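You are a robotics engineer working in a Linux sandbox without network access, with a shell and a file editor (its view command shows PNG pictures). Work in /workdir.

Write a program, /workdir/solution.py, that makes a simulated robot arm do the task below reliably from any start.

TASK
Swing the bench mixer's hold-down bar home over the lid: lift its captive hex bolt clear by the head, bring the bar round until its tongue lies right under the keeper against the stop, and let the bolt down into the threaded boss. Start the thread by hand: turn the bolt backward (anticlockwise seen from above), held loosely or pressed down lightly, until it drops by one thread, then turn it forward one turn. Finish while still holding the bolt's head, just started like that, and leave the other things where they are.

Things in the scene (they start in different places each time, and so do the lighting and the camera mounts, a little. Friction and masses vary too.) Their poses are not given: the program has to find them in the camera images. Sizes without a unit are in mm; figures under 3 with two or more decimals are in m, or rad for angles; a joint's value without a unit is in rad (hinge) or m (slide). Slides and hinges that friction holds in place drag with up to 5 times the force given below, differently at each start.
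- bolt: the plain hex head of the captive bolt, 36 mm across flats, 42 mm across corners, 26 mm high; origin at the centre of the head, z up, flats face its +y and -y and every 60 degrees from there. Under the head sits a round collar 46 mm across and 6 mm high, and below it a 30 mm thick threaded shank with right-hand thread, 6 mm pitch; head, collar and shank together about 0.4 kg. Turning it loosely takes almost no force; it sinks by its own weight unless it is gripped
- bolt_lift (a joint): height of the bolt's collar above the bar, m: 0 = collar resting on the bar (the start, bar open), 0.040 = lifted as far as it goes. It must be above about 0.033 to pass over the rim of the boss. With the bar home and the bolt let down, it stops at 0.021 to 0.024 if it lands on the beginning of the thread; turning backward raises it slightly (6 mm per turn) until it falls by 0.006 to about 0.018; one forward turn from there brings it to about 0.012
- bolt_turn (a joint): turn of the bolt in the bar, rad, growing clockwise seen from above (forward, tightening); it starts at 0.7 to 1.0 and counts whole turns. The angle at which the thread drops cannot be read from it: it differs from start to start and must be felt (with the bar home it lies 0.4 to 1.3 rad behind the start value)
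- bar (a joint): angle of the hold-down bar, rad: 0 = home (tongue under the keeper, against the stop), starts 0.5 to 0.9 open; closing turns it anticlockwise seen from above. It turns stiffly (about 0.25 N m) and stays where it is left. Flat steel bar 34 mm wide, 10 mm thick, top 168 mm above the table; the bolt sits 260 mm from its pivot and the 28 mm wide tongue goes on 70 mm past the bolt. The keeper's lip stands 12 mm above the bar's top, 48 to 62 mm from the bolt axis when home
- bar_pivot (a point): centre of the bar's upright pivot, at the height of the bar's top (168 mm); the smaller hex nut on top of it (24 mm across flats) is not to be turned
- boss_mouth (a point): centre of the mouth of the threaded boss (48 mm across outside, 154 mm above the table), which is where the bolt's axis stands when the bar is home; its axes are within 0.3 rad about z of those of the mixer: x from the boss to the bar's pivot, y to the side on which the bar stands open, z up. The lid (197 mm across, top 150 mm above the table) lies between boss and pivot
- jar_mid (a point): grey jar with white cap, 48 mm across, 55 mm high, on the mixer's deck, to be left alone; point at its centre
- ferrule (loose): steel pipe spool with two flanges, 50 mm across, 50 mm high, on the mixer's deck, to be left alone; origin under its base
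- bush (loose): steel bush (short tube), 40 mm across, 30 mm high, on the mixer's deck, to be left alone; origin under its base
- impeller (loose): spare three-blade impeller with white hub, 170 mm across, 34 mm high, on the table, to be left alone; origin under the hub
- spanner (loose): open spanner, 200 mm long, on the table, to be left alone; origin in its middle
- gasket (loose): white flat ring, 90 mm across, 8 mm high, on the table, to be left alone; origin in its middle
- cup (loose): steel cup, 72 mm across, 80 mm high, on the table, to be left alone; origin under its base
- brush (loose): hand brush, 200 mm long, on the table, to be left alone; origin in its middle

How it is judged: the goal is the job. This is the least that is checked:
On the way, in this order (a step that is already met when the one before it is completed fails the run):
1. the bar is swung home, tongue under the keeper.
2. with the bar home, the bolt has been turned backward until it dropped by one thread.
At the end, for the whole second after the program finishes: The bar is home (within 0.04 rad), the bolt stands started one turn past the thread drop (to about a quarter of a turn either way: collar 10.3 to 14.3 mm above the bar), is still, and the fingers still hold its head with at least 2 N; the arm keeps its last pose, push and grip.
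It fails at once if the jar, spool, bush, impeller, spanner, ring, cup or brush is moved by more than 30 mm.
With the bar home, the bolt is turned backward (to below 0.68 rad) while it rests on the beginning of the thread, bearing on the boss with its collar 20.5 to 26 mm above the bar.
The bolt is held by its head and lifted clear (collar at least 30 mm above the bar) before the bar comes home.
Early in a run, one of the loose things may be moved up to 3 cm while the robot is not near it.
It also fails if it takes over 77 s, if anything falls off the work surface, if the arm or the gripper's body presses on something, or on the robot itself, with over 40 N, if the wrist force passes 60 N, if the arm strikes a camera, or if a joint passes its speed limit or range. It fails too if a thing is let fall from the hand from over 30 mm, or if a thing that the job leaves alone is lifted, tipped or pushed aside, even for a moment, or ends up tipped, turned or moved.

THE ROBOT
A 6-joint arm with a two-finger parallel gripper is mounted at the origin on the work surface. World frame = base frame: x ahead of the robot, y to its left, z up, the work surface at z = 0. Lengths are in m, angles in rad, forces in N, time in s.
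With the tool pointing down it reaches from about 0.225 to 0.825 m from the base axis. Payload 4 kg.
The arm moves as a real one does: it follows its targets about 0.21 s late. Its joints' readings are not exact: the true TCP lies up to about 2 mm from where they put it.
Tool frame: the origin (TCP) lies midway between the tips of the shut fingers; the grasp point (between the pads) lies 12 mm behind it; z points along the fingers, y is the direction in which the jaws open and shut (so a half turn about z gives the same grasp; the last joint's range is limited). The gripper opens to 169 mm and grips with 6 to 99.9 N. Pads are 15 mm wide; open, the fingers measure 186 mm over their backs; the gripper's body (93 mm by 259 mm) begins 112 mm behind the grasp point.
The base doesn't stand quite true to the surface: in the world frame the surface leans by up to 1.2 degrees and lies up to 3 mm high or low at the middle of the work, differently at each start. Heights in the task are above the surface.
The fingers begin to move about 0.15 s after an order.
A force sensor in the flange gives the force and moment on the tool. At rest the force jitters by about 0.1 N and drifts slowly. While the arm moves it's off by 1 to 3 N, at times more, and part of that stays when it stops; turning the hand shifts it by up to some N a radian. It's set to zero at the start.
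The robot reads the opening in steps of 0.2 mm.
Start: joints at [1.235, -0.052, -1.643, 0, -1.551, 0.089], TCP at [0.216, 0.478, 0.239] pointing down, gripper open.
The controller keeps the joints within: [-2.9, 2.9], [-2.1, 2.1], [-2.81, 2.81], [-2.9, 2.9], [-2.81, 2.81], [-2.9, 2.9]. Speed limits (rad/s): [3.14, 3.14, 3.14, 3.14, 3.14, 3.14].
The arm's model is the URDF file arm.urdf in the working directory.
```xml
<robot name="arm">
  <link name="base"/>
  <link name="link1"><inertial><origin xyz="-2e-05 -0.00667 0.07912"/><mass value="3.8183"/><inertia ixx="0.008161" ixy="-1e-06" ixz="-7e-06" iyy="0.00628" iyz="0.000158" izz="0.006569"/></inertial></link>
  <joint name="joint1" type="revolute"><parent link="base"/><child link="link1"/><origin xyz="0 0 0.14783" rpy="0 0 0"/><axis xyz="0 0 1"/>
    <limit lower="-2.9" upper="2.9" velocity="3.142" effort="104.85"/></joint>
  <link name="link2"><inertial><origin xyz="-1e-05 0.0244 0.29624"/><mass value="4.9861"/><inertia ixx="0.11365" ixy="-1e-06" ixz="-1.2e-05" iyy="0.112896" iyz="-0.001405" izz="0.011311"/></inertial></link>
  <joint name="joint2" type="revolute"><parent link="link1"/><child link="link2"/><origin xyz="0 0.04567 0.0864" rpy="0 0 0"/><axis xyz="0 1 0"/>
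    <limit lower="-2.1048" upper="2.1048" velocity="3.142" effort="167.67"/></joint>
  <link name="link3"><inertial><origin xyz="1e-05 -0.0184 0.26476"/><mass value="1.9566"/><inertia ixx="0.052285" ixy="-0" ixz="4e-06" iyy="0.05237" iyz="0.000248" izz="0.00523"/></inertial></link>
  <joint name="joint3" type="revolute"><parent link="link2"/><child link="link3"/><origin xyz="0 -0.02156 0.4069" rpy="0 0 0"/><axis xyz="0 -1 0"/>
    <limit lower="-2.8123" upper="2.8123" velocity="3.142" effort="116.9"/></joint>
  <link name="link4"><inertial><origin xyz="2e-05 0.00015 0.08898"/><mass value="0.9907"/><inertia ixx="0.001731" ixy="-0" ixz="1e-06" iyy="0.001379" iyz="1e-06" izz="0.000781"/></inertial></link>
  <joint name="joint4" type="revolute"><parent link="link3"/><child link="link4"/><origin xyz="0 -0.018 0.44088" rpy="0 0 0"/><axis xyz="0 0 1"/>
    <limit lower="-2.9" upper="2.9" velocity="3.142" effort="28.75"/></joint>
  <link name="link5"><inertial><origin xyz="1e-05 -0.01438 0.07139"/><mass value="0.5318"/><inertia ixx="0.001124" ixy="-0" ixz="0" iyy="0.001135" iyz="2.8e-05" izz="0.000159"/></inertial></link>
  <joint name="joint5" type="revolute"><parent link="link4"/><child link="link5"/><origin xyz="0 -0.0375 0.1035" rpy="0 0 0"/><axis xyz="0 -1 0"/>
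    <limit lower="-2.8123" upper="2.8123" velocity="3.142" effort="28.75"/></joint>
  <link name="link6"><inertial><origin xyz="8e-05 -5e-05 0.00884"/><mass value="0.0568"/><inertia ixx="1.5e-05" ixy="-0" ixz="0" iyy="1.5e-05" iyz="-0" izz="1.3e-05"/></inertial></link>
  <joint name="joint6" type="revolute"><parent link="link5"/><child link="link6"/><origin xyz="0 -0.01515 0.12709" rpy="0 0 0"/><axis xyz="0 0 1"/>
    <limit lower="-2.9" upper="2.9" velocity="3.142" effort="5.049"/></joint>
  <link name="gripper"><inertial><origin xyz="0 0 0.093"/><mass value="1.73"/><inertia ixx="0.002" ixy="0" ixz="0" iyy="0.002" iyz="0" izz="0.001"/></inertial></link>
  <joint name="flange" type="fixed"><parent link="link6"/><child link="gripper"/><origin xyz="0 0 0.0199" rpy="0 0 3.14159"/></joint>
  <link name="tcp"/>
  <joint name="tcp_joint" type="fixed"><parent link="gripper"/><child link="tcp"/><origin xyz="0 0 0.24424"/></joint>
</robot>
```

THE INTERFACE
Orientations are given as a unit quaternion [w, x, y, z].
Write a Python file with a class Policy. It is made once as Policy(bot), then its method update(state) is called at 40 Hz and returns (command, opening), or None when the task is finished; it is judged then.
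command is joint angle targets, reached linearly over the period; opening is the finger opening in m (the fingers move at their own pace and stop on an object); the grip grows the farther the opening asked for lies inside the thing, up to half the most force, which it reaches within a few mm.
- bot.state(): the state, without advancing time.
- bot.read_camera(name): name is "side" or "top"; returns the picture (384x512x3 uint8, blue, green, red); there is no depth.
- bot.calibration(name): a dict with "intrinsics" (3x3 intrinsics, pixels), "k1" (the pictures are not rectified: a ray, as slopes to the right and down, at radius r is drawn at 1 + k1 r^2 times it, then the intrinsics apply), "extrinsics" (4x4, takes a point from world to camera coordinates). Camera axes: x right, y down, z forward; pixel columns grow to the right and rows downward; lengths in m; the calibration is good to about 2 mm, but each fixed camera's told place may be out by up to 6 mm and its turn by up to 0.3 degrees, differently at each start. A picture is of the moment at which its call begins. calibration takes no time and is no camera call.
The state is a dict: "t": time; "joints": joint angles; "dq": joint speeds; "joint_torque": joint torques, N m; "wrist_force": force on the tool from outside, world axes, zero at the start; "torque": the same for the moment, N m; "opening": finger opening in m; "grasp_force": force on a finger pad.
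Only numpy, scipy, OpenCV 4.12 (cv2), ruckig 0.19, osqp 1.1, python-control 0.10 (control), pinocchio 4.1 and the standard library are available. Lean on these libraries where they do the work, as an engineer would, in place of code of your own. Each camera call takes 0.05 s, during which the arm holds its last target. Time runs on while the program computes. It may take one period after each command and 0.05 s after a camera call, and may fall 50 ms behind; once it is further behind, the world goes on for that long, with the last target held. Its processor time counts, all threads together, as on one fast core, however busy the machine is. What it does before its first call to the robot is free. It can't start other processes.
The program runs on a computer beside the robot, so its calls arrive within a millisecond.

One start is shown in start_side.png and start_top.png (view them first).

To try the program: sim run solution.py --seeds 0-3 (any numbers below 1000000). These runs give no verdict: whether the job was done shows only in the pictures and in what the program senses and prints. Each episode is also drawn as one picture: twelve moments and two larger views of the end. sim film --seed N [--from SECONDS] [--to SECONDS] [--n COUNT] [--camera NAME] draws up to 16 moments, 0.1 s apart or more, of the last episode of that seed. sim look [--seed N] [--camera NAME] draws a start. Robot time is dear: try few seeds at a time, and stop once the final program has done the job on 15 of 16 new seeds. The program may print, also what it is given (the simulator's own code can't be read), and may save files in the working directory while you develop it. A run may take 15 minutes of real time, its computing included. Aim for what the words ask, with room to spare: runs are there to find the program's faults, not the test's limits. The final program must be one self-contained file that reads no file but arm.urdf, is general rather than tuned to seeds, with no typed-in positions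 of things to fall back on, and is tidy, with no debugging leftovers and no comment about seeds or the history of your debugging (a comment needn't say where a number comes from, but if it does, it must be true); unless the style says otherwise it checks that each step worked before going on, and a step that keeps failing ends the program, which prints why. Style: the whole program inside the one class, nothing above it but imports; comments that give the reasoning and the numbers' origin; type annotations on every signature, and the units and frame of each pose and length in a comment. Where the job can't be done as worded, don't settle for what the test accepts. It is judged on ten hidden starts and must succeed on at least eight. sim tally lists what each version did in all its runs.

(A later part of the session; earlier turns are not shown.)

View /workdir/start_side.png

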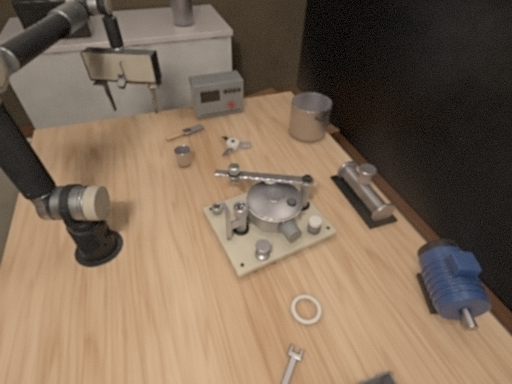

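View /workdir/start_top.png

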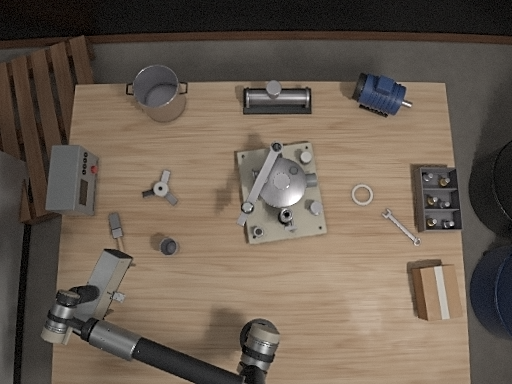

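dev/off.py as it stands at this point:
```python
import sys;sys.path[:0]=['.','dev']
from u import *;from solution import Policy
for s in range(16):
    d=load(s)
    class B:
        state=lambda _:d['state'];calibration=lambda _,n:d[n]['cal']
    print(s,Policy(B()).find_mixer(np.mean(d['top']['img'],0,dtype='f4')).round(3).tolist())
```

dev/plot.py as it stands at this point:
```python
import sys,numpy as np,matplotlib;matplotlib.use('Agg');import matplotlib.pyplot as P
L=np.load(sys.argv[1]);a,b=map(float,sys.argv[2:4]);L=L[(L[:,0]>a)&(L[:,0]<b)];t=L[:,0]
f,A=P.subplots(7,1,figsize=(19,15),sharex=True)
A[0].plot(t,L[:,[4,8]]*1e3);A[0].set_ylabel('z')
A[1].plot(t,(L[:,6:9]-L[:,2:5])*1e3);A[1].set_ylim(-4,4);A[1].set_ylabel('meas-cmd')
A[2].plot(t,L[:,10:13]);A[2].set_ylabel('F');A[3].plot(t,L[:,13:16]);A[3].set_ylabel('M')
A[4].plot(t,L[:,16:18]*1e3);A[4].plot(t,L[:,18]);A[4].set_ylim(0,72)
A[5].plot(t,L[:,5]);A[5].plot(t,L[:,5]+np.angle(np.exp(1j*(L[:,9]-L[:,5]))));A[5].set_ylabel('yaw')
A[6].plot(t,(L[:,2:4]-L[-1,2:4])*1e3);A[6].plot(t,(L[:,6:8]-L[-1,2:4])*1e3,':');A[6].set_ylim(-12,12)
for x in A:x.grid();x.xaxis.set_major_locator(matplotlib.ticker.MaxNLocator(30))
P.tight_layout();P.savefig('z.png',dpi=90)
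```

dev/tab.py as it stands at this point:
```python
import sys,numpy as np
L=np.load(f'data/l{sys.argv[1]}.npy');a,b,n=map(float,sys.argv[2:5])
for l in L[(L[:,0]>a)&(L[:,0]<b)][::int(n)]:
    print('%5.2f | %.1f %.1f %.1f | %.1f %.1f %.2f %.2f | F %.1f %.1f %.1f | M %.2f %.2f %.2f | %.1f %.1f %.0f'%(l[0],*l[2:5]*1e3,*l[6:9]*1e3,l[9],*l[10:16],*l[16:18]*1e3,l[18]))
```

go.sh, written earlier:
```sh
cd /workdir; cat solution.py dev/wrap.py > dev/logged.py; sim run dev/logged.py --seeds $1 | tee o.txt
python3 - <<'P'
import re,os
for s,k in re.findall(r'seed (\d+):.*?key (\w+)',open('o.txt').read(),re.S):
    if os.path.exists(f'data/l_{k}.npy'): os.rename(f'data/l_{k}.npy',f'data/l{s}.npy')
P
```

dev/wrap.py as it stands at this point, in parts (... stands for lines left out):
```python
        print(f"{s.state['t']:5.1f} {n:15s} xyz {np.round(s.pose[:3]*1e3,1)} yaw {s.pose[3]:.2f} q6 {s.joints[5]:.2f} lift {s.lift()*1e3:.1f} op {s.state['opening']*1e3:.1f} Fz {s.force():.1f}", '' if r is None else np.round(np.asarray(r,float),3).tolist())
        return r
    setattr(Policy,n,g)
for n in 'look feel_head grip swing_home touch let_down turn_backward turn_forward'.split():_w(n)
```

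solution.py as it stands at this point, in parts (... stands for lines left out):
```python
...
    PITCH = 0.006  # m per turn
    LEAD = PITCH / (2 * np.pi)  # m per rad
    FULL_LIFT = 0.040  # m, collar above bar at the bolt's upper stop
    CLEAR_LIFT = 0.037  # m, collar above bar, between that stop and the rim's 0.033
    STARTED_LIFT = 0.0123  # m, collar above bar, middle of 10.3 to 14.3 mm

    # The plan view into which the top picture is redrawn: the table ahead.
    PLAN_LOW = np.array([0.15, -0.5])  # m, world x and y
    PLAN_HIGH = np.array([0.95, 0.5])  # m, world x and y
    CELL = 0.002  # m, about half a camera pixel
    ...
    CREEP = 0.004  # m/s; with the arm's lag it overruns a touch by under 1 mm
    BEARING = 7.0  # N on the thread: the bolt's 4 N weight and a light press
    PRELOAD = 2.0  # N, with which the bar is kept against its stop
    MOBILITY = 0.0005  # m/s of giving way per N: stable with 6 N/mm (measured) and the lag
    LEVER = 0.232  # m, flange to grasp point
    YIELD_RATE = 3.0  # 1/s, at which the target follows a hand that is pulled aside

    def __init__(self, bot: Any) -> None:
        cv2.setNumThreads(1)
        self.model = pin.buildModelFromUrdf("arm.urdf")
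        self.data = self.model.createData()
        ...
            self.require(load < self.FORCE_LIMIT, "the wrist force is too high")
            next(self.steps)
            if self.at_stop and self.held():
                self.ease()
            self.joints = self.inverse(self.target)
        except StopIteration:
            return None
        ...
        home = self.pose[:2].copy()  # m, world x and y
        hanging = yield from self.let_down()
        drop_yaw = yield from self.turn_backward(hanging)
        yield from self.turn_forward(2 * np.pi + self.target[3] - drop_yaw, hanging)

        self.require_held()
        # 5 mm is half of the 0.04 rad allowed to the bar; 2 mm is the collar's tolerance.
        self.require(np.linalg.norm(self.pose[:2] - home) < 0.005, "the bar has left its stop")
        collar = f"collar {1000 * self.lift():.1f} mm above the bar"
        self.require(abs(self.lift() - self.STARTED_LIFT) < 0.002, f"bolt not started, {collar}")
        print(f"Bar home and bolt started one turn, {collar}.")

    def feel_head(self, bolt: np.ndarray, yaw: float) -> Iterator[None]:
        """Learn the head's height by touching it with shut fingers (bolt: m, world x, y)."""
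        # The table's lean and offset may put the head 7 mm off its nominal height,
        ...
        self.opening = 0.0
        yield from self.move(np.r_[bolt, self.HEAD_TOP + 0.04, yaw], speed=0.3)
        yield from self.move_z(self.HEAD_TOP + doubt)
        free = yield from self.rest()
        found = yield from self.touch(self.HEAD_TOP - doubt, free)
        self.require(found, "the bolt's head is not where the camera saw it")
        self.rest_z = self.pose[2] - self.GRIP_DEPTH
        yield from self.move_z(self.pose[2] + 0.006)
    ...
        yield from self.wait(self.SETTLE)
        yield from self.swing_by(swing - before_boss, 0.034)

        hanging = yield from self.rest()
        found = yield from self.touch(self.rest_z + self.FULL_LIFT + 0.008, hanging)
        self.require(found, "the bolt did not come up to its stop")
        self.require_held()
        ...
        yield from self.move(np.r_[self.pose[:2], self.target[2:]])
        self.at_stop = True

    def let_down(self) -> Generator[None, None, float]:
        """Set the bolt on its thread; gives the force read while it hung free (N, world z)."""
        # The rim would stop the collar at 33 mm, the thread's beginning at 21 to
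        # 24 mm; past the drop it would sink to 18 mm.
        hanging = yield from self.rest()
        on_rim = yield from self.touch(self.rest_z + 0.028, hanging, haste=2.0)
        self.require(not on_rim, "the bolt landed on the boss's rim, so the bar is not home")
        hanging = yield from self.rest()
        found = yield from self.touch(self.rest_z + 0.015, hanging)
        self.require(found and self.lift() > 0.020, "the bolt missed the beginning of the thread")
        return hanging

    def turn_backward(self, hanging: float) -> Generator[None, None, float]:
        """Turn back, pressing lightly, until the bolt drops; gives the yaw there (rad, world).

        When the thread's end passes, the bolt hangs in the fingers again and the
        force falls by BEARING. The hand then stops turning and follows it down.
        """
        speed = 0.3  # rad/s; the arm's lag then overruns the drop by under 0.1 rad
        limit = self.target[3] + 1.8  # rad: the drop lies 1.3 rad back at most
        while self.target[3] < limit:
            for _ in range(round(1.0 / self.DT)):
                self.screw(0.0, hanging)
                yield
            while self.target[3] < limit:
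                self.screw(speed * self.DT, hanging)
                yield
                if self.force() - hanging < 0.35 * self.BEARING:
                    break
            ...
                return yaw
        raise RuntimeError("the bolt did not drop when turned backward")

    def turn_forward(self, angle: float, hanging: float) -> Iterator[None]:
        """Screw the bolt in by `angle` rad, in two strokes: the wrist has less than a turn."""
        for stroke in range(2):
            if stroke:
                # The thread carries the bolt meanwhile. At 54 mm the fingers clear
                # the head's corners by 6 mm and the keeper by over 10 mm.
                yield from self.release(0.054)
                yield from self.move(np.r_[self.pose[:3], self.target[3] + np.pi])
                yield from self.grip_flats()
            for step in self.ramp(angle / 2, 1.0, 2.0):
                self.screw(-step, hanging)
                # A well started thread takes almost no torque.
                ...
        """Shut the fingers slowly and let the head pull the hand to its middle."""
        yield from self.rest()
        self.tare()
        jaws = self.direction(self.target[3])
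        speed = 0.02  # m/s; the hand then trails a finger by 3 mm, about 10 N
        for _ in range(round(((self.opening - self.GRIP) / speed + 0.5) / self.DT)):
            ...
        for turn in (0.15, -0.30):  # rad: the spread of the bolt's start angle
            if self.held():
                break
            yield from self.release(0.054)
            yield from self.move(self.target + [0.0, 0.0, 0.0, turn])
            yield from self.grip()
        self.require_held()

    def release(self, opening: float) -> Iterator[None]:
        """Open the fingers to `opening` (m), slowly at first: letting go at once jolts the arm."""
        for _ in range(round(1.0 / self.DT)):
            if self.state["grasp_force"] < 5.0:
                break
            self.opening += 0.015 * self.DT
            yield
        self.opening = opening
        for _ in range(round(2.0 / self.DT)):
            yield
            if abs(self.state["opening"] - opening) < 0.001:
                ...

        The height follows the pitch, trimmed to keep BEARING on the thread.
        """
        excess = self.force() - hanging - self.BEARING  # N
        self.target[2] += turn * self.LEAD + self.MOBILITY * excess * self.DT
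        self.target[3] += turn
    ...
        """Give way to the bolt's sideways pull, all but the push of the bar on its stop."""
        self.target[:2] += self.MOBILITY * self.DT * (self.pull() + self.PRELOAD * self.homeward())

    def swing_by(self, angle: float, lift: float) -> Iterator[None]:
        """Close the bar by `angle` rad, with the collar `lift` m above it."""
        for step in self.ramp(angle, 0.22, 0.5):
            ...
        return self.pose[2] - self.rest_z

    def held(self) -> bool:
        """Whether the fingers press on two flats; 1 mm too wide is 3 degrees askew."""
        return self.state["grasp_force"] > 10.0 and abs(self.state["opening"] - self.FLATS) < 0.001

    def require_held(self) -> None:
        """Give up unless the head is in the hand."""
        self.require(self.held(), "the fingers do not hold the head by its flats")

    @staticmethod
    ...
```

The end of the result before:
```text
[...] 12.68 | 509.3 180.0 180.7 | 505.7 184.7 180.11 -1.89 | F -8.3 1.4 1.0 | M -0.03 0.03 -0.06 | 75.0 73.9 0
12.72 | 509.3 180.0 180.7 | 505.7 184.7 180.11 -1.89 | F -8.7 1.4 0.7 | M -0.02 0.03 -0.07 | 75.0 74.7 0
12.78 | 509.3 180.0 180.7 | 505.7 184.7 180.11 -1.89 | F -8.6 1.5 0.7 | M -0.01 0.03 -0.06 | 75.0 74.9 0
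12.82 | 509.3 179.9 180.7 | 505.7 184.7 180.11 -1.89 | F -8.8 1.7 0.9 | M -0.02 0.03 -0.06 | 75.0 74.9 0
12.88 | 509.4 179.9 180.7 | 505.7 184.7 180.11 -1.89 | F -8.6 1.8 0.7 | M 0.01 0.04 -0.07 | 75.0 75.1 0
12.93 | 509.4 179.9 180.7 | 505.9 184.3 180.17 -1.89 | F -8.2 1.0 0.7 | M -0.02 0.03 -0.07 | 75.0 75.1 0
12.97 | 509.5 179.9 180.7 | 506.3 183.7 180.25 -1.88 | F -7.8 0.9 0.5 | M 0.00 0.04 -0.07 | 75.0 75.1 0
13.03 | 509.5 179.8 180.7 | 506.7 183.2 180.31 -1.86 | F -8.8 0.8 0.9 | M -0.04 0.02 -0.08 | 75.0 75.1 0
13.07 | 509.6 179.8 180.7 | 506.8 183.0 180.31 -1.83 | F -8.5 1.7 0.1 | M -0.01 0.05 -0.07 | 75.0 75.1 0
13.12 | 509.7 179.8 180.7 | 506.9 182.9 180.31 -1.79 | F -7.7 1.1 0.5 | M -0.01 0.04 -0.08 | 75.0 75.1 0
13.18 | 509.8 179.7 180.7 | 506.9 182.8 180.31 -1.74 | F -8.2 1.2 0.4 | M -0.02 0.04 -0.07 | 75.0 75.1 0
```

```bash
cd /workdir; head -9 dev/ed1.py | head -8 > dev/edh.py; cat dev/edh.py - > dev/ed2.py <<'E'
between("    MOBILITY =","\n    def __init__",'''    LEVER = 0.232  # m, flange to grasp point
    YIELD_RATE = 2.5  # 1/s, at which the target gives way sideways: about half of 1 / lag
''')
rep("                self.ease()\n","                self.ease(self.PRELOAD * self.homeward())\n")
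between("        yield from self.turn_forward(","    def feel_head",'''        dropped = self.lift()  # m
        yield from self.turn_forward(2 * np.pi + self.target[3] - drop_yaw, hanging)

        self.require_held()
        # 5 mm is half of the 0.04 rad allowed to the bar.
        self.require(np.linalg.norm(self.pose[:2] - home) < 0.005, "the bar has left its stop")
        turns = (dropped - self.lift()) / self.PITCH
        self.require(abs(turns - 1) < 0.25, f"one turn took the bolt in by {turns:.2f} threads")
        print(f"Bar home; bolt started {turns:.2f} threads past the drop, "
              f"collar about {1000 * self.lift():.1f} mm above the bar.")

''')
between("    STARTED_LIFT","\n    # The plan view","")
between("    def let_down","    def turn_backward",'''    def let_down(self) -> Generator[None, None, float]:
        """Set the bolt on its thread; gives the force read while it hung free (N, world z)."""
        # The rim would stop the collar at 33 mm, the thread's beginning at 21 to
        # 24 mm; past the drop it would sink to 18 mm.
        inside = self.rest_z + 0.028  # m, world z
        hanging = yield from self.rest()
        on_rim = yield from self.touch(inside, hanging, haste=2.0)
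        self.require(not on_rim, "the bolt landed on the boss's rim, so the bar is not home")
        for attempt in range(2):
            if attempt:
                # Taking hold has turned the bolt back past the drop: undo that in the air.
                yield from self.move_z(inside)
                yield from self.wait(self.SETTLE)
                yield from self.move(self.target - [0.0, 0.0, 0.0, self.START_TURN])
            hanging = yield from self.rest()
            yield from self.land(hanging)
            if self.lift() > self.DROPPED_LIFT:
                return hanging
        raise RuntimeError("the bolt keeps missing the beginning of the thread")

    def land(self, hanging: float) -> Iterator[None]:
        """Lower the bolt until it bears on the thread (`hanging`: N, world z)."""
        found = yield from self.touch(self.rest_z + 0.014, hanging)
        self.require(found, "the bolt found no thread to rest on")
        yield from self.bear(hanging)

''')
rep("    CLEAR_LIFT =","    DROPPED_LIFT = 0.020  # m, collar above bar: 0.021 or more before the drop, 0.018 after\n    CLEAR_LIFT =")
between("        limit = self.target[3] + 1.8","    def turn_forward",'''        limit = self.target[3] + 2.0  # rad: 1.3 at most, unless taking hold turned the bolt
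        for _ in range(4):  # a dip of the force reading may look like the drop
            while self.target[3] < limit:
                self.screw(speed * self.DT, hanging)
                yield
                if self.force() - hanging < 0.35 * self.BEARING:
                    break
            yaw = self.pose[3]
            yield from self.land(hanging)
            if self.lift() < self.DROPPED_LIFT:
                return yaw
        raise RuntimeError("the bolt did not drop when turned backward")

''')
between("                yield from self.release(0.054)\n                yield from self.move(np.r_[self.pose[:3]","            for step in self.ramp(angle / 2",'''                place = self.pose[:3].copy()  # m, world
                self.target[:3] = place
                yield from self.release(0.056)
                yield from self.move(np.r_[place, self.target[3] + np.pi])
                yield from self.grip()
                self.rest_z += self.pose[2] - place[2]
''')
rep("At 54 mm the fingers clear\n                # the head's corners by 6 mm","At 56 mm the fingers clear\n                # the head's corners by 7 mm")
rep('''                yield
            yield from self.rest()
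''','''                yield
            yield from self.bear(hanging)
''')
between("        jaws = self.direction(self.target[3])","    def release",'''        speed = 0.02  # m/s, slow enough for the hand to give way with under 10 N
        for _ in range(round(((self.opening - self.GRIP) / speed + self.SETTLE) / self.DT)):
            self.opening = max(self.GRIP, self.opening - speed * self.DT)
            if not self.at_stop and np.linalg.norm(self.pull()) > 0.5:  # N: a finger touches
                self.ease(np.zeros(2))
            yield
        self.require_held()

    def grip_flats(self) -> Iterator[None]:
        """Grip the head squarely: friction can lock it askew, and the opening shows how far."""
        yield from self.grip()
        skew = (self.state["opening"] - self.FLATS) / 0.018  # rad; about 18 mm wider per rad
        for turn in (-skew, 2 * skew):  # to which side is not known
            if self.state["opening"] < self.FLATS + 0.002:
                return
            yield from self.release(0.052)
            yield from self.move(self.target + [0.0, 0.0, 0.0, turn])
            yield from self.grip()

''')
between('        """Open the fingers to `opening` (m), slowly',"        self.opening = opening\n",'''        """Open the fingers to `opening` (m), at once, as the freed hand may spring a few mm."""
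''')
between("        excess = self.force()","    def swing_by",'''        gain = 0.0005  # m/s per N: stable with the lag and the arm's 6 N/mm (measured)
        excess = self.force() - hanging - self.BEARING  # N
        self.target[2] += turn * self.LEAD + gain * excess * self.DT
        self.target[3] += turn

    def bear(self, hanging: float) -> Iterator[None]:
        """Let the force on the thread settle at BEARING (`hanging`: N, world z)."""
        for _ in range(round(2 * self.SETTLE / self.DT)):
            self.screw(0.0, hanging)
            yield

    def ease(self, push: np.ndarray) -> None:
        """Give way sideways until the hand only pushes with `push` (N, world x and y)."""
        give = 0.0004  # m/N, about the arm's own sideways softness (measured)
        relaxed = self.pose[:2] + give * (self.pull() + push)  # m, world x and y
        self.target[:2] += self.YIELD_RATE * self.DT * (relaxed - self.target[:2])

''')
between('        """Whether the fingers press on two flats',"    def require_held",'''        """Whether the fingers press on something as wide as the head (36 to 42 mm)."""
        return self.state["grasp_force"] > 10.0 and 0.035 < self.state["opening"] < 0.043

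''')
rep("do not hold the head by its flats","do not hold the bolt's head")
open('solution.py','w').write(s)
E
python3 dev/ed2.py; sed -i 's/swing_home touch/swing_home land/;s/ let_down//' dev/wrap.py; python3 dev/off.py | tail -1 && bash dev/go.sh 1-4; python3 dev/plot.py data/l2.npy 3 77
```

```text
15 [[0.744, -0.036], [0.494, 0.02], [0.586, 0.166]]
seed 1: ran (57.98 s, 0.05 s of it while the program computed)
  peaks (forces smoothed over 0.04 s; joint_speed as a share of its limit): {'wrist_N': 15.06, 'joint_speed': 0.57}
  printed:
    key 7ee5be
      0.2 look            xyz [214.3 479.1 237. ] yaw -0.42 q6 0.09 lift 237.0 op 169.2 Fz -0.1 [[0.736, 0.052], [0.48, -0.006], [0.51, 0.182]]
      7.2 feel_head       xyz [509.  181.5 203.6] yaw -1.90 q6 0.75 lift 22.9 op 0.4 Fz 0.4 
     11.8 grip            xyz [510.3 179.3 180.3] yaw -1.90 q6 0.75 lift -0.3 op 35.9 Fz 1.3 
     16.3 grip            xyz [515.4 173.3 181.1] yaw -0.85 q6 -0.31 lift 0.4 op 36.3 Fz -0.8 
     19.9 grip            xyz [519.1 175.9 180.7] yaw -1.90 q6 0.74 lift 0.0 op 36.3 Fz -0.1 
     32.0 swing_home      xyz [488.7 -16.8 218.8] yaw -1.13 q6 -0.39 lift 36.9 op 36.3 Fz -4.2 
     36.6 land            xyz [488.3 -16.7 204.3] yaw -1.12 q6 -0.39 lift 22.4 op 36.3 Fz 6.3 
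     42.8 land            xyz [488.  -16.8 199.2] yaw -0.15 q6 -1.36 lift 17.2 op 36.3 Fz 6.5 
     42.8 turn_backward   xyz [488.  -16.8 199.2] yaw -0.15 q6 -1.36 lift 17.2 op 36.3 Fz 6.5 -0.209
     52.0 grip            xyz [488.2 -17.  196.5] yaw -0.18 q6 -1.33 lift 14.5 op 36.3 Fz 0.5 
     56.7 turn_forward    xyz [487.7 -16.7 193.1] yaw -3.35 q6 1.84 lift 11.1 op 36.3 Fz 5.7 
    Bar home; bolt started 1.02 threads past the drop, collar about 11.1 mm above the bar.
seed 2: ran (61.76 s, 0.06 s of it while the program computed)
  peaks (forces smoothed over 0.04 s; joint_speed as a share of its limit): {'wrist_N': 15.28, 'joint_speed': 0.57}
  printed:
    key 1c693d
      0.2 look            xyz [215.5 479.3 238.3] yaw -0.43 q6 0.09 lift 238.3 op 169.2 Fz -0.1 [[0.73, -0.124], [0.476, -0.066], [0.6, 0.106]]
      7.5 feel_head       xyz [599.  105.8 203.8] yaw -2.43 q6 1.11 lift 22.8 op 0.4 Fz -0.4 
     12.1 grip            xyz [598.4 103.7 180.6] yaw -2.43 q6 1.11 lift -0.4 op 35.9 Fz 5.5 
     16.6 grip            xyz [598.1 106.2 181.2] yaw -1.38 q6 0.07 lift 0.2 op 35.9 Fz 0.4 
     20.2 grip            xyz [596.6 105.8 181. ] yaw -2.43 q6 1.11 lift 0.0 op 35.9 Fz -0.3 
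     32.7 swing_home      xyz [468.4 -69.5 215.5] yaw -1.57 q6 -0.06 lift 37.1 op 35.9 Fz -4.7 
     37.4 land            xyz [468.7 -69.2 201.4] yaw -1.56 q6 -0.06 lift 23.0 op 35.9 Fz 8.1 
     40.3 land            xyz [468.8 -69.2 201.7] yaw -1.32 q6 -0.29 lift 23.3 op 35.9 Fz 5.5 
     43.2 land            xyz [468.8 -69.1 202. ] yaw -0.98 q6 -0.64 lift 23.5 op 35.9 Fz 6.0 
     46.6 land            xyz [468.8 -69.  196.3] yaw -0.80 q6 -0.82 lift 17.9 op 35.9 Fz 6.5 
     46.6 turn_backward   xyz [468.8 -69.  196.3] yaw -0.80 q6 -0.82 lift 17.9 op 35.9 Fz 6.5 -0.857
     55.8 grip            xyz [468.3 -69.2 193.2] yaw -0.83 q6 -0.79 lift 14.8 op 35.9 Fz 3.2 
     60.5 turn_forward    xyz [468.9 -68.3 190.1] yaw -4.00 q6 2.38 lift 11.8 op 35.9 Fz 7.2 
    Bar home; bolt started 1.00 threads past the drop, collar about 11.8 mm above the bar.
seed 3: ran (59.53 s, 0.05 s of it while the program computed)
  peaks (forces smoothed over 0.04 s; joint_speed as a share of its limit): {'wrist_N': 15.36, 'joint_speed': 0.57}
  printed:
    key 0f49b5
      0.2 look            xyz [215.2 479.4 238.3] yaw -0.43 q6 0.09 lift 238.3 op 169.2 Fz -0.1 [[0.712, -0.104], [0.454, -0.112], [0.528, 0.082]]
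      8.2 feel_head       xyz [527.   81.8 200.3] yaw -2.16 q6 0.83 lift 22.9 op 0.4 Fz -1.4 
     12.8 grip            xyz [528.5  84.4 176.8] yaw -2.16 q6 0.84 lift -0.6 op 35.9 Fz 1.3 
     17.4 grip            xyz [528.   85.2 177.4] yaw -1.12 q6 -0.21 lift 0.0 op 35.9 Fz 0.2 
     20.9 grip            xyz [527.5  85.  177.4] yaw -2.16 q6 0.84 lift -0.0 op 35.9 Fz -0.4 
     33.2 swing_home      xyz [ 451.7 -109.6  210.9] yaw -1.32 q6 -0.39 lift 36.3 op 35.9 Fz -4.7 
     37.8 land            xyz [ 452.2 -109.4  198.2] yaw -1.32 q6 -0.39 lift 23.7 op 35.9 Fz 5.6 
     41.3 land            xyz [ 452.5 -109.4  198.9] yaw -0.72 q6 -0.99 lift 24.3 op 35.9 Fz 3.6 
     44.3 land            xyz [ 452.7 -109.3  193.2] yaw -0.50 q6 -1.21 lift 18.6 op 35.9 Fz 5.0 
     44.3 turn_backward   xyz [ 452.7 -109.3  193.2] yaw -0.50 q6 -1.21 lift 18.6 op 35.9 Fz 5.0 -0.559
     53.6 grip            xyz [ 452.3 -108.8  189.7] yaw -0.53 q6 -1.18 lift 15.1 op 35.9 Fz -1.0 
     58.2 turn_forward    xyz [ 452.7 -109.2  187. ] yaw -3.70 q6 1.99 lift 12.5 op 35.9 Fz 7.8 
    Bar home; bolt started 1.03 threads past the drop, collar about 12.5 mm above the bar.
seed 4: ran (58.4 s, 0.05 s of it while the program computed)
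  peaks (forces smoothed over 0.04 s; joint_speed as a share of its limit): {'wrist_N': 13.9, 'joint_speed': 0.57}
  printed:
    key 34f0ec
      0.2 look            xyz [214.1 478.3 237.2] yaw -0.42 q6 0.09 lift 237.2 op 169.2 Fz 0.1 [[0.76, -0.086], [0.506, -0.032], [0.616, 0.13]]
      7.2 feel_head       xyz [615.  129.8 205. ] yaw -2.36 q6 1.07 lift 22.9 op 0.4 Fz 0.2 
     11.8 grip            xyz [616.6 132.4 181.2] yaw -2.36 q6 1.07 lift -0.9 op 35.9 Fz -1.8 
     16.3 grip            xyz [617.4 129.3 182.2] yaw -1.31 q6 0.02 lift 0.1 op 35.9 Fz -1.3 
     19.9 grip            xyz [619.2 129.8 182.1] yaw -2.36 q6 1.07 lift -0.0 op 35.9 Fz -0.1 
     32.7 swing_home      xyz [512.5 -30.6 221.5] yaw -1.57 q6 0.03 lift 37.4 op 35.9 Fz -4.7 
     37.4 land            xyz [512.5 -30.6 207. ] yaw -1.57 q6 0.03 lift 22.8 op 35.9 Fz 5.9 
     43.2 land            xyz [512.4 -30.7 201.7] yaw -0.78 q6 -0.76 lift 17.5 op 35.9 Fz 6.4 
     43.2 turn_backward   xyz [512.4 -30.7 201.7] yaw -0.78 q6 -0.76 lift 17.5 op 35.9 Fz 6.4 -0.84
     52.5 grip            xyz [512.8 -30.6 198.7] yaw -0.81 q6 -0.73 lift 14.6 op 35.9 Fz -0.5 
     57.1 turn_forward    xyz [512.4 -30.7 195.5] yaw -3.98 q6 2.44 lift 11.4 op 35.9 Fz 4.8 
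    Bar home; bolt started 1.02 threads past the drop, collar about 11.4 mm above the bar.
seed 1 drawn, picture: /workdir/pics/film_29_1.png
seed 2 drawn, picture: /workdir/pics/film_29_2.png
seed 3 drawn, picture: /workdir/pics/film_29_3.png
seed 4 drawn, picture: /workdir/pics/film_29_4.png
4 run
```

View /workdir/z.png

View /workdir/pics/film_29_2.png

```bash
cd /workdir; python3 dev/tab.py 2 36.2 46.6 5
```

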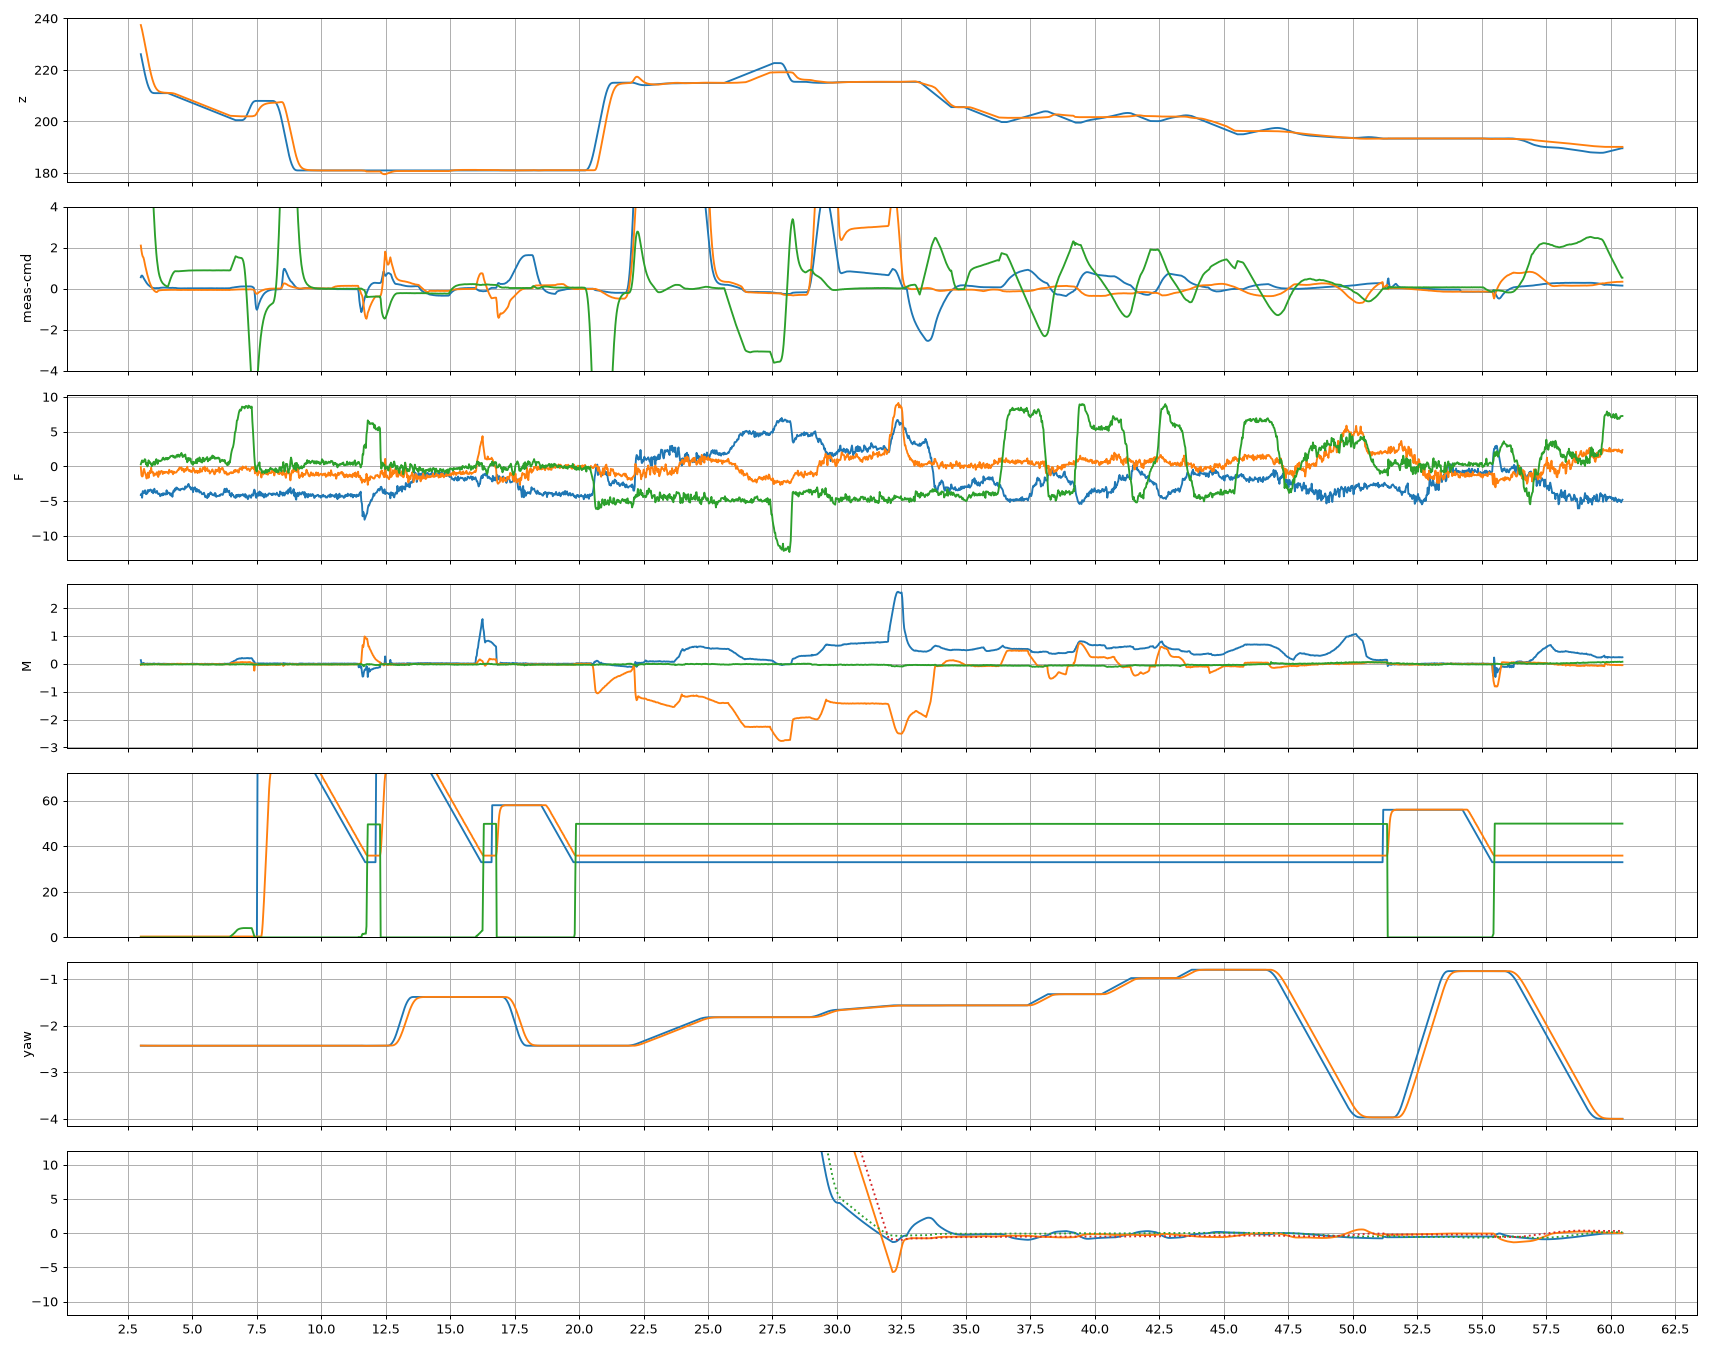

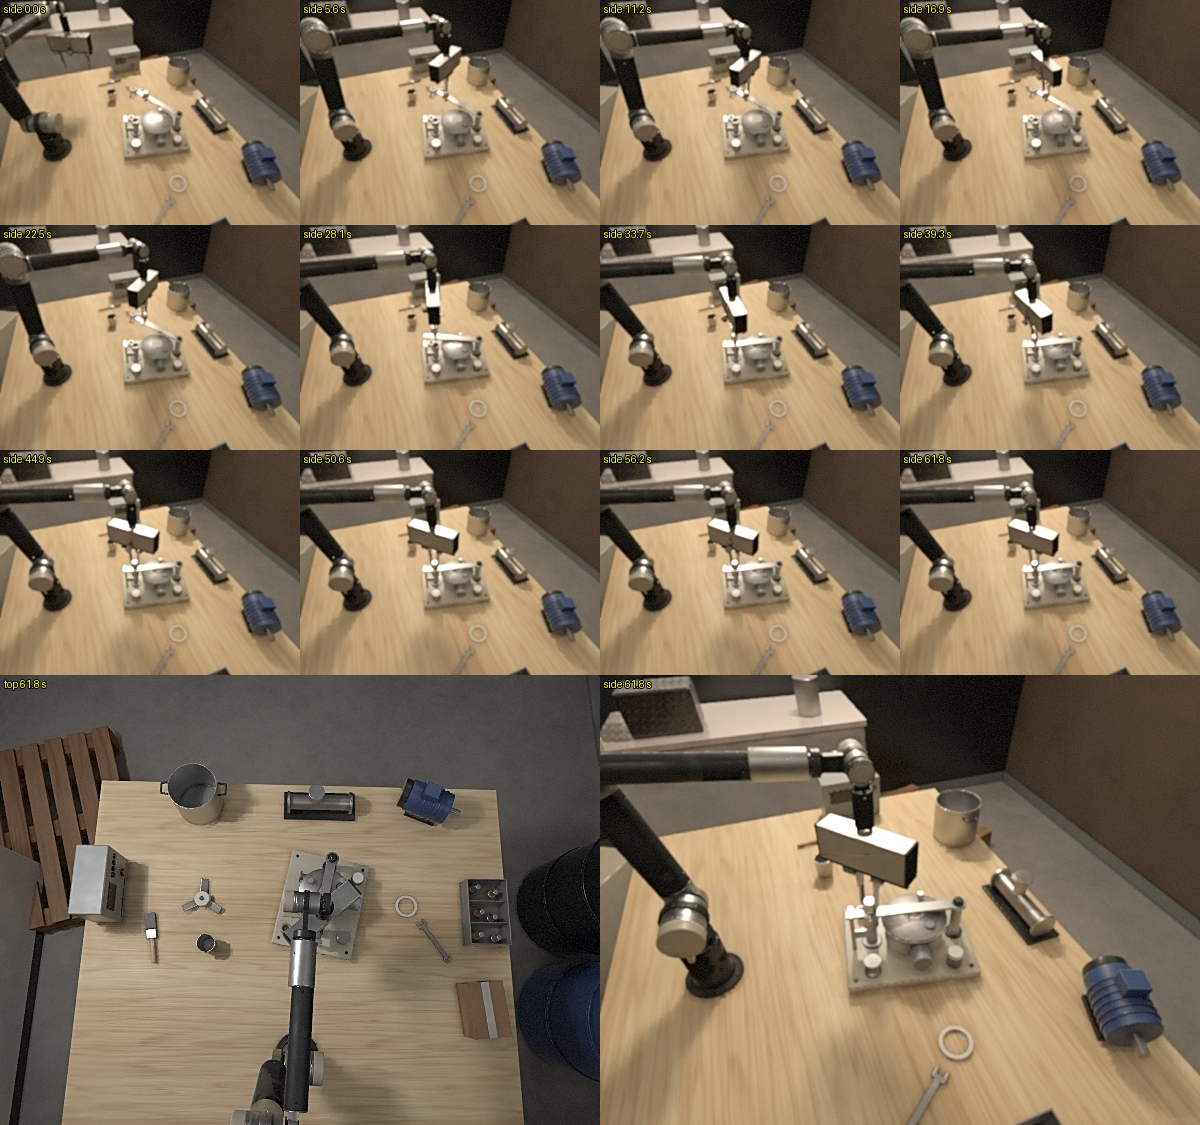

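```text
36.21 | 468.7 -69.2 200.5 | 468.7 -69.2 201.85 -1.56 | F -2.3 0.6 -3.9 | M 0.51 -0.07 -0.06 | 33.0 35.9 50
36.33 | 468.7 -69.1 200.0 | 468.7 -69.2 201.53 -1.56 | F -2.7 1.1 -1.5 | M 0.58 -0.06 -0.06 | 33.0 35.9 50
36.46 | 468.6 -69.1 199.8 | 468.7 -69.2 201.47 -1.56 | F -3.9 0.7 2.7 | M 0.62 0.20 -0.06 | 33.0 35.9 50
36.58 | 468.4 -69.0 199.8 | 468.7 -69.2 201.43 -1.56 | F -4.8 0.9 6.5 | M 0.58 0.45 -0.07 | 33.0 35.9 50
36.71 | 468.2 -69.0 200.1 | 468.7 -69.2 201.41 -1.56 | F -5.1 0.5 8.1 | M 0.54 0.48 -0.07 | 33.0 35.9 50
36.83 | 468.1 -69.0 200.4 | 468.7 -69.2 201.41 -1.56 | F -4.8 0.5 8.1 | M 0.54 0.47 -0.08 | 33.0 35.9 50
36.96 | 468.0 -69.0 200.8 | 468.7 -69.2 201.41 -1.56 | F -4.7 0.4 8.3 | M 0.54 0.47 -0.07 | 33.0 35.9 50
37.08 | 467.9 -69.0 201.2 | 468.7 -69.2 201.41 -1.56 | F -4.7 0.8 8.1 | M 0.53 0.46 -0.07 | 33.0 35.9 50
37.21 | 467.9 -69.1 201.5 | 468.7 -69.2 201.40 -1.56 | F -4.9 0.7 8.0 | M 0.53 0.47 -0.07 | 33.0 35.9 50
37.33 | 467.8 -69.1 201.9 | 468.7 -69.2 201.41 -1.56 | F -4.7 0.8 8.0 | M 0.53 0.47 -0.07 | 33.0 35.9 50
37.46 | 467.8 -69.1 202.3 | 468.7 -69.2 201.42 -1.56 | F -4.3 0.4 7.4 | M 0.51 0.33 -0.07 | 33.0 35.9 50
37.58 | 467.9 -69.1 202.6 | 468.7 -69.2 201.42 -1.55 | F -3.3 0.5 7.6 | M 0.43 0.17 -0.11 | 33.0 35.9 50
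37.71 | 468.1 -69.1 203.0 | 468.7 -69.2 201.44 -1.53 | F -2.4 0.4 7.8 | M 0.41 0.01 -0.11 | 33.0 35.9 50
37.83 | 468.2 -69.2 203.4 | 468.7 -69.2 201.49 -1.49 | F -1.8 0.2 8.1 | M 0.42 -0.08 -0.10 | 33.0 35.9 50
37.96 | 468.3 -69.2 203.7 | 468.7 -69.2 201.55 -1.46 | F -2.6 0.4 6.5 | M 0.43 -0.10 -0.10 | 33.0 35.9 50
38.08 | 468.4 -69.2 203.9 | 468.7 -69.2 201.62 -1.42 | F -1.8 -0.2 1.8 | M 0.44 -0.08 -0.07 | 33.0 35.9 50
38.21 | 468.6 -69.2 203.7 | 468.7 -69.2 201.75 -1.38 | F -1.2 0.1 -4.3 | M 0.39 -0.40 -0.06 | 33.0 35.9 50
38.33 | 468.8 -69.2 203.2 | 468.7 -69.2 202.29 -1.35 | F -0.6 -0.1 -4.1 | M 0.36 -0.53 -0.06 | 33.0 35.9 50
38.46 | 469.0 -69.3 202.7 | 468.7 -69.2 202.72 -1.33 | F -0.8 -0.7 -4.4 | M 0.35 -0.46 -0.06 | 33.0 35.9 50
38.58 | 469.0 -69.3 202.2 | 468.7 -69.2 202.74 -1.33 | F -1.4 -0.4 -3.4 | M 0.39 -0.31 -0.06 | 33.0 35.9 50
38.71 | 469.0 -69.3 201.7 | 468.7 -69.2 202.59 -1.32 | F -1.5 -0.5 -3.8 | M 0.38 -0.34 -0.07 | 33.0 35.9 50
38.83 | 469.1 -69.3 201.2 | 468.7 -69.2 202.46 -1.32 | F -0.7 -0.1 -4.1 | M 0.38 -0.38 -0.06 | 33.0 35.9 50
38.96 | 469.1 -69.3 200.7 | 468.8 -69.2 202.34 -1.32 | F -2.1 0.3 -3.7 | M 0.42 -0.06 -0.06 | 33.0 35.9 50
39.08 | 469.0 -69.3 200.2 | 468.8 -69.2 202.27 -1.32 | F -2.3 0.5 -3.9 | M 0.41 -0.06 -0.06 | 33.0 35.9 50
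39.21 | 468.9 -69.3 199.7 | 468.8 -69.2 201.95 -1.32 | F -3.0 0.2 -3.6 | M 0.45 0.04 -0.06 | 33.0 35.9 50
39.33 | 468.6 -69.2 199.5 | 468.8 -69.2 201.71 -1.32 | F -4.9 0.7 4.9 | M 0.70 0.56 -0.07 | 33.0 35.9 50
39.46 | 468.3 -69.0 199.5 | 468.8 -69.2 201.67 -1.32 | F -5.3 1.1 8.8 | M 0.81 0.73 -0.06 | 33.0 35.9 50
39.58 | 468.1 -68.9 200.0 | 468.8 -69.2 201.67 -1.32 | F -4.9 0.9 8.9 | M 0.79 0.61 -0.06 | 33.0 35.9 50
39.71 | 468.0 -68.8 200.3 | 468.8 -69.2 201.68 -1.32 | F -3.9 1.0 7.6 | M 0.74 0.42 -0.06 | 33.0 35.9 50
39.83 | 468.0 -68.8 200.6 | 468.8 -69.2 201.69 -1.32 | F -3.5 1.0 5.8 | M 0.68 0.26 -0.06 | 33.0 35.9 50
39.96 | 468.0 -68.8 200.8 | 468.8 -69.2 201.69 -1.32 | F -3.7 0.6 5.9 | M 0.67 0.24 -0.07 | 33.0 35.9 50
40.08 | 468.1 -68.8 201.0 | 468.8 -69.2 201.69 -1.32 | F -3.7 0.8 5.4 | M 0.66 0.24 -0.07 | 33.0 35.9 50
40.21 | 468.1 -68.8 201.2 | 468.8 -69.2 201.69 -1.32 | F -3.5 0.5 5.3 | M 0.68 0.23 -0.07 | 33.0 35.9 50
40.33 | 468.1 -68.8 201.4 | 468.8 -69.2 201.69 -1.32 | F -3.5 0.6 5.5 | M 0.67 0.24 -0.07 | 33.0 35.9 50
40.46 | 468.1 -68.8 201.7 | 468.8 -69.2 201.70 -1.31 | F -3.2 1.1 5.3 | M 0.55 0.21 -0.10 | 33.0 35.9 50
40.58 | 468.2 -68.9 201.9 | 468.8 -69.2 201.71 -1.29 | F -3.7 0.5 5.7 | M 0.56 0.21 -0.11 | 33.0 35.9 50
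40.71 | 468.2 -68.9 202.2 | 468.8 -69.2 201.73 -1.25 | F -3.7 1.0 7.3 | M 0.59 0.25 -0.11 | 33.0 35.9 50
40.83 | 468.2 -68.9 202.5 | 468.8 -69.2 201.77 -1.22 | F -2.7 1.1 6.9 | M 0.58 0.11 -0.10 | 33.0 35.9 50
40.96 | 468.3 -68.9 202.8 | 468.8 -69.2 201.81 -1.18 | F -1.2 1.2 6.6 | M 0.60 -0.02 -0.08 | 33.0 35.9 50
41.08 | 468.4 -68.9 203.1 | 468.8 -69.2 201.86 -1.14 | F -1.3 0.5 5.2 | M 0.60 -0.12 -0.08 | 33.0 35.9 50
41.21 | 468.5 -68.9 203.3 | 468.8 -69.2 201.91 -1.11 | F -1.7 0.5 3.3 | M 0.61 -0.11 -0.08 | 33.0 35.9 50
41.33 | 468.6 -68.9 203.3 | 468.8 -69.2 201.98 -1.07 | F -1.5 1.1 -0.7 | M 0.62 -0.11 -0.07 | 33.0 35.9 50
41.46 | 468.7 -68.9 203.0 | 468.8 -69.1 202.09 -1.03 | F -0.7 0.7 -4.3 | M 0.60 -0.32 -0.07 | 33.0 35.9 50
41.58 | 468.9 -68.9 202.5 | 468.8 -69.1 202.30 -1.00 | F 0.4 0.6 -5.2 | M 0.52 -0.42 -0.04 | 33.0 35.9 50
41.71 | 469.0 -69.0 202.0 | 468.8 -69.1 202.39 -0.99 | F -0.6 0.6 -4.3 | M 0.53 -0.37 -0.06 | 33.0 35.9 50
41.83 | 469.0 -69.0 201.5 | 468.8 -69.1 202.26 -0.98 | F -0.8 0.0 -4.4 | M 0.54 -0.34 -0.06 | 33.0 35.9 50
41.96 | 469.1 -69.0 201.0 | 468.8 -69.1 202.13 -0.98 | F -1.5 0.4 -3.1 | M 0.57 -0.33 -0.06 | 33.0 35.9 50
42.08 | 469.1 -69.0 200.5 | 468.8 -69.1 202.09 -0.98 | F -1.3 0.6 -1.6 | M 0.58 -0.26 -0.06 | 33.0 35.9 50
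42.21 | 469.0 -68.9 200.2 | 468.8 -69.1 202.06 -0.98 | F -2.2 0.7 -0.2 | M 0.62 -0.10 -0.06 | 33.0 35.9 50
42.33 | 469.0 -68.9 200.2 | 468.8 -69.1 202.05 -0.98 | F -2.5 1.4 0.4 | M 0.57 -0.11 -0.06 | 33.0 35.9 50
42.46 | 468.8 -68.9 200.1 | 468.8 -69.1 202.01 -0.98 | F -3.6 1.3 3.0 | M 0.67 0.35 -0.05 | 33.0 35.9 50
42.58 | 468.5 -68.8 200.3 | 468.8 -69.1 201.93 -0.98 | F -4.2 1.3 8.3 | M 0.80 0.61 -0.06 | 33.0 35.9 50
42.71 | 468.3 -68.8 200.7 | 468.8 -69.1 201.92 -0.98 | F -4.5 0.7 8.8 | M 0.64 0.55 -0.06 | 33.0 35.9 50
42.83 | 468.1 -68.8 201.1 | 468.8 -69.1 201.92 -0.98 | F -4.2 0.5 7.6 | M 0.58 0.49 -0.05 | 33.0 35.9 50
42.96 | 468.1 -68.8 201.4 | 468.8 -69.1 201.94 -0.98 | F -3.8 0.1 6.3 | M 0.54 0.28 -0.06 | 33.0 35.9 50
43.08 | 468.1 -68.9 201.7 | 468.8 -69.1 201.95 -0.98 | F -3.4 0.3 6.2 | M 0.52 0.24 -0.06 | 33.0 35.9 50
43.21 | 468.2 -68.9 201.9 | 468.8 -69.1 201.95 -0.98 | F -3.4 0.6 5.9 | M 0.52 0.24 -0.06 | 33.0 35.9 50
43.33 | 468.2 -69.0 202.1 | 468.8 -69.1 201.95 -0.97 | F -3.1 0.6 5.5 | M 0.47 0.19 -0.07 | 33.0 35.9 50
43.46 | 468.2 -69.0 202.3 | 468.8 -69.1 201.90 -0.95 | F -1.8 1.6 3.7 | M 0.45 0.06 -0.04 | 33.0 35.9 50
43.58 | 468.4 -69.0 202.4 | 468.8 -69.1 201.81 -0.92 | F -0.9 0.4 -0.3 | M 0.43 -0.12 -0.03 | 33.0 35.9 50
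43.71 | 468.5 -69.1 202.2 | 468.8 -69.1 201.54 -0.88 | F -1.6 0.4 -1.4 | M 0.40 -0.13 -0.04 | 33.0 35.9 50
43.83 | 468.6 -69.1 201.8 | 468.8 -69.1 201.36 -0.84 | F -1.2 0.3 -3.5 | M 0.33 -0.11 -0.05 | 33.0 35.9 50
43.96 | 468.7 -69.2 201.3 | 468.8 -69.1 201.31 -0.82 | F -1.2 -0.5 -4.6 | M 0.33 -0.10 -0.04 | 33.0 35.9 50
44.08 | 468.7 -69.2 200.8 | 468.8 -69.1 201.19 -0.80 | F -0.5 -0.3 -4.7 | M 0.34 -0.09 -0.04 | 33.0 35.9 50
44.21 | 468.7 -69.2 200.3 | 468.8 -69.1 201.00 -0.80 | F -1.0 -0.7 -4.7 | M 0.35 -0.10 -0.04 | 33.0 35.9 50
44.33 | 468.8 -69.2 199.8 | 468.8 -69.0 200.66 -0.80 | F -1.0 -0.1 -4.5 | M 0.36 -0.11 -0.04 | 33.0 35.9 50
44.46 | 468.8 -69.2 199.3 | 468.8 -69.0 200.31 -0.80 | F -0.7 -0.3 -4.0 | M 0.35 -0.33 -0.05 | 33.0 35.9 50
44.58 | 468.9 -69.2 198.8 | 468.8 -69.0 199.96 -0.80 | F -1.1 -0.3 -4.0 | M 0.31 -0.28 -0.05 | 33.0 35.9 50
44.71 | 469.0 -69.2 198.3 | 468.8 -69.0 199.54 -0.80 | F -1.0 -0.0 -3.8 | M 0.31 -0.22 -0.04 | 33.0 35.9 50
44.83 | 469.0 -69.3 197.8 | 468.8 -69.0 199.13 -0.80 | F -1.4 0.4 -4.0 | M 0.32 -0.17 -0.04 | 33.0 35.9 50
44.96 | 469.0 -69.2 197.3 | 468.8 -69.0 198.69 -0.80 | F -1.7 0.1 -3.7 | M 0.34 -0.11 -0.05 | 33.0 35.9 50
45.08 | 468.9 -69.2 196.8 | 468.8 -69.0 198.23 -0.80 | F -1.5 0.1 -3.5 | M 0.40 -0.08 -0.04 | 33.0 35.9 50
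45.21 | 468.9 -69.2 196.3 | 468.9 -69.0 197.60 -0.80 | F -1.6 0.8 -3.6 | M 0.45 -0.08 -0.04 | 33.0 35.9 50
45.33 | 468.9 -69.1 195.8 | 468.9 -69.0 196.90 -0.80 | F -1.9 0.8 -3.6 | M 0.48 -0.09 -0.04 | 33.0 35.9 50
45.46 | 468.9 -69.1 195.3 | 468.9 -69.0 196.39 -0.80 | F -1.2 1.3 -2.2 | M 0.54 -0.09 -0.05 | 33.0 35.9 50
45.58 | 468.9 -69.0 195.0 | 468.8 -69.0 196.34 -0.80 | F -1.5 1.1 0.5 | M 0.58 -0.10 -0.04 | 33.0 35.9 50
45.71 | 468.9 -68.9 195.0 | 468.8 -69.0 196.30 -0.80 | F -1.5 0.9 4.2 | M 0.62 -0.11 -0.04 | 33.0 35.9 50
45.83 | 468.8 -68.9 195.2 | 468.8 -69.0 196.27 -0.80 | F -1.8 1.5 6.1 | M 0.69 0.04 -0.04 | 33.0 35.9 50
45.96 | 468.8 -68.8 195.4 | 468.8 -69.0 196.27 -0.80 | F -1.9 1.6 6.7 | M 0.69 0.04 -0.02 | 33.0 35.9 50
46.08 | 468.7 -68.7 195.7 | 468.8 -69.0 196.27 -0.80 | F -1.7 1.3 6.6 | M 0.69 0.04 -0.02 | 33.0 35.9 50
46.21 | 468.7 -68.7 196.0 | 468.8 -69.0 196.27 -0.80 | F -1.6 1.4 6.7 | M 0.69 0.05 -0.02 | 33.0 35.9 50
46.33 | 468.7 -68.7 196.2 | 468.8 -69.0 196.27 -0.80 | F -2.3 1.4 6.4 | M 0.69 0.05 -0.02 | 33.0 35.9 50
46.46 | 468.6 -68.7 196.5 | 468.8 -69.0 196.27 -0.80 | F -1.9 1.2 6.8 | M 0.69 0.05 -0.02 | 33.0 35.9 50
46.58 | 468.6 -68.7 196.8 | 468.8 -69.0 196.27 -0.80 | F -1.9 1.5 6.7 | M 0.69 0.04 -0.02 | 33.0 35.9 50
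```

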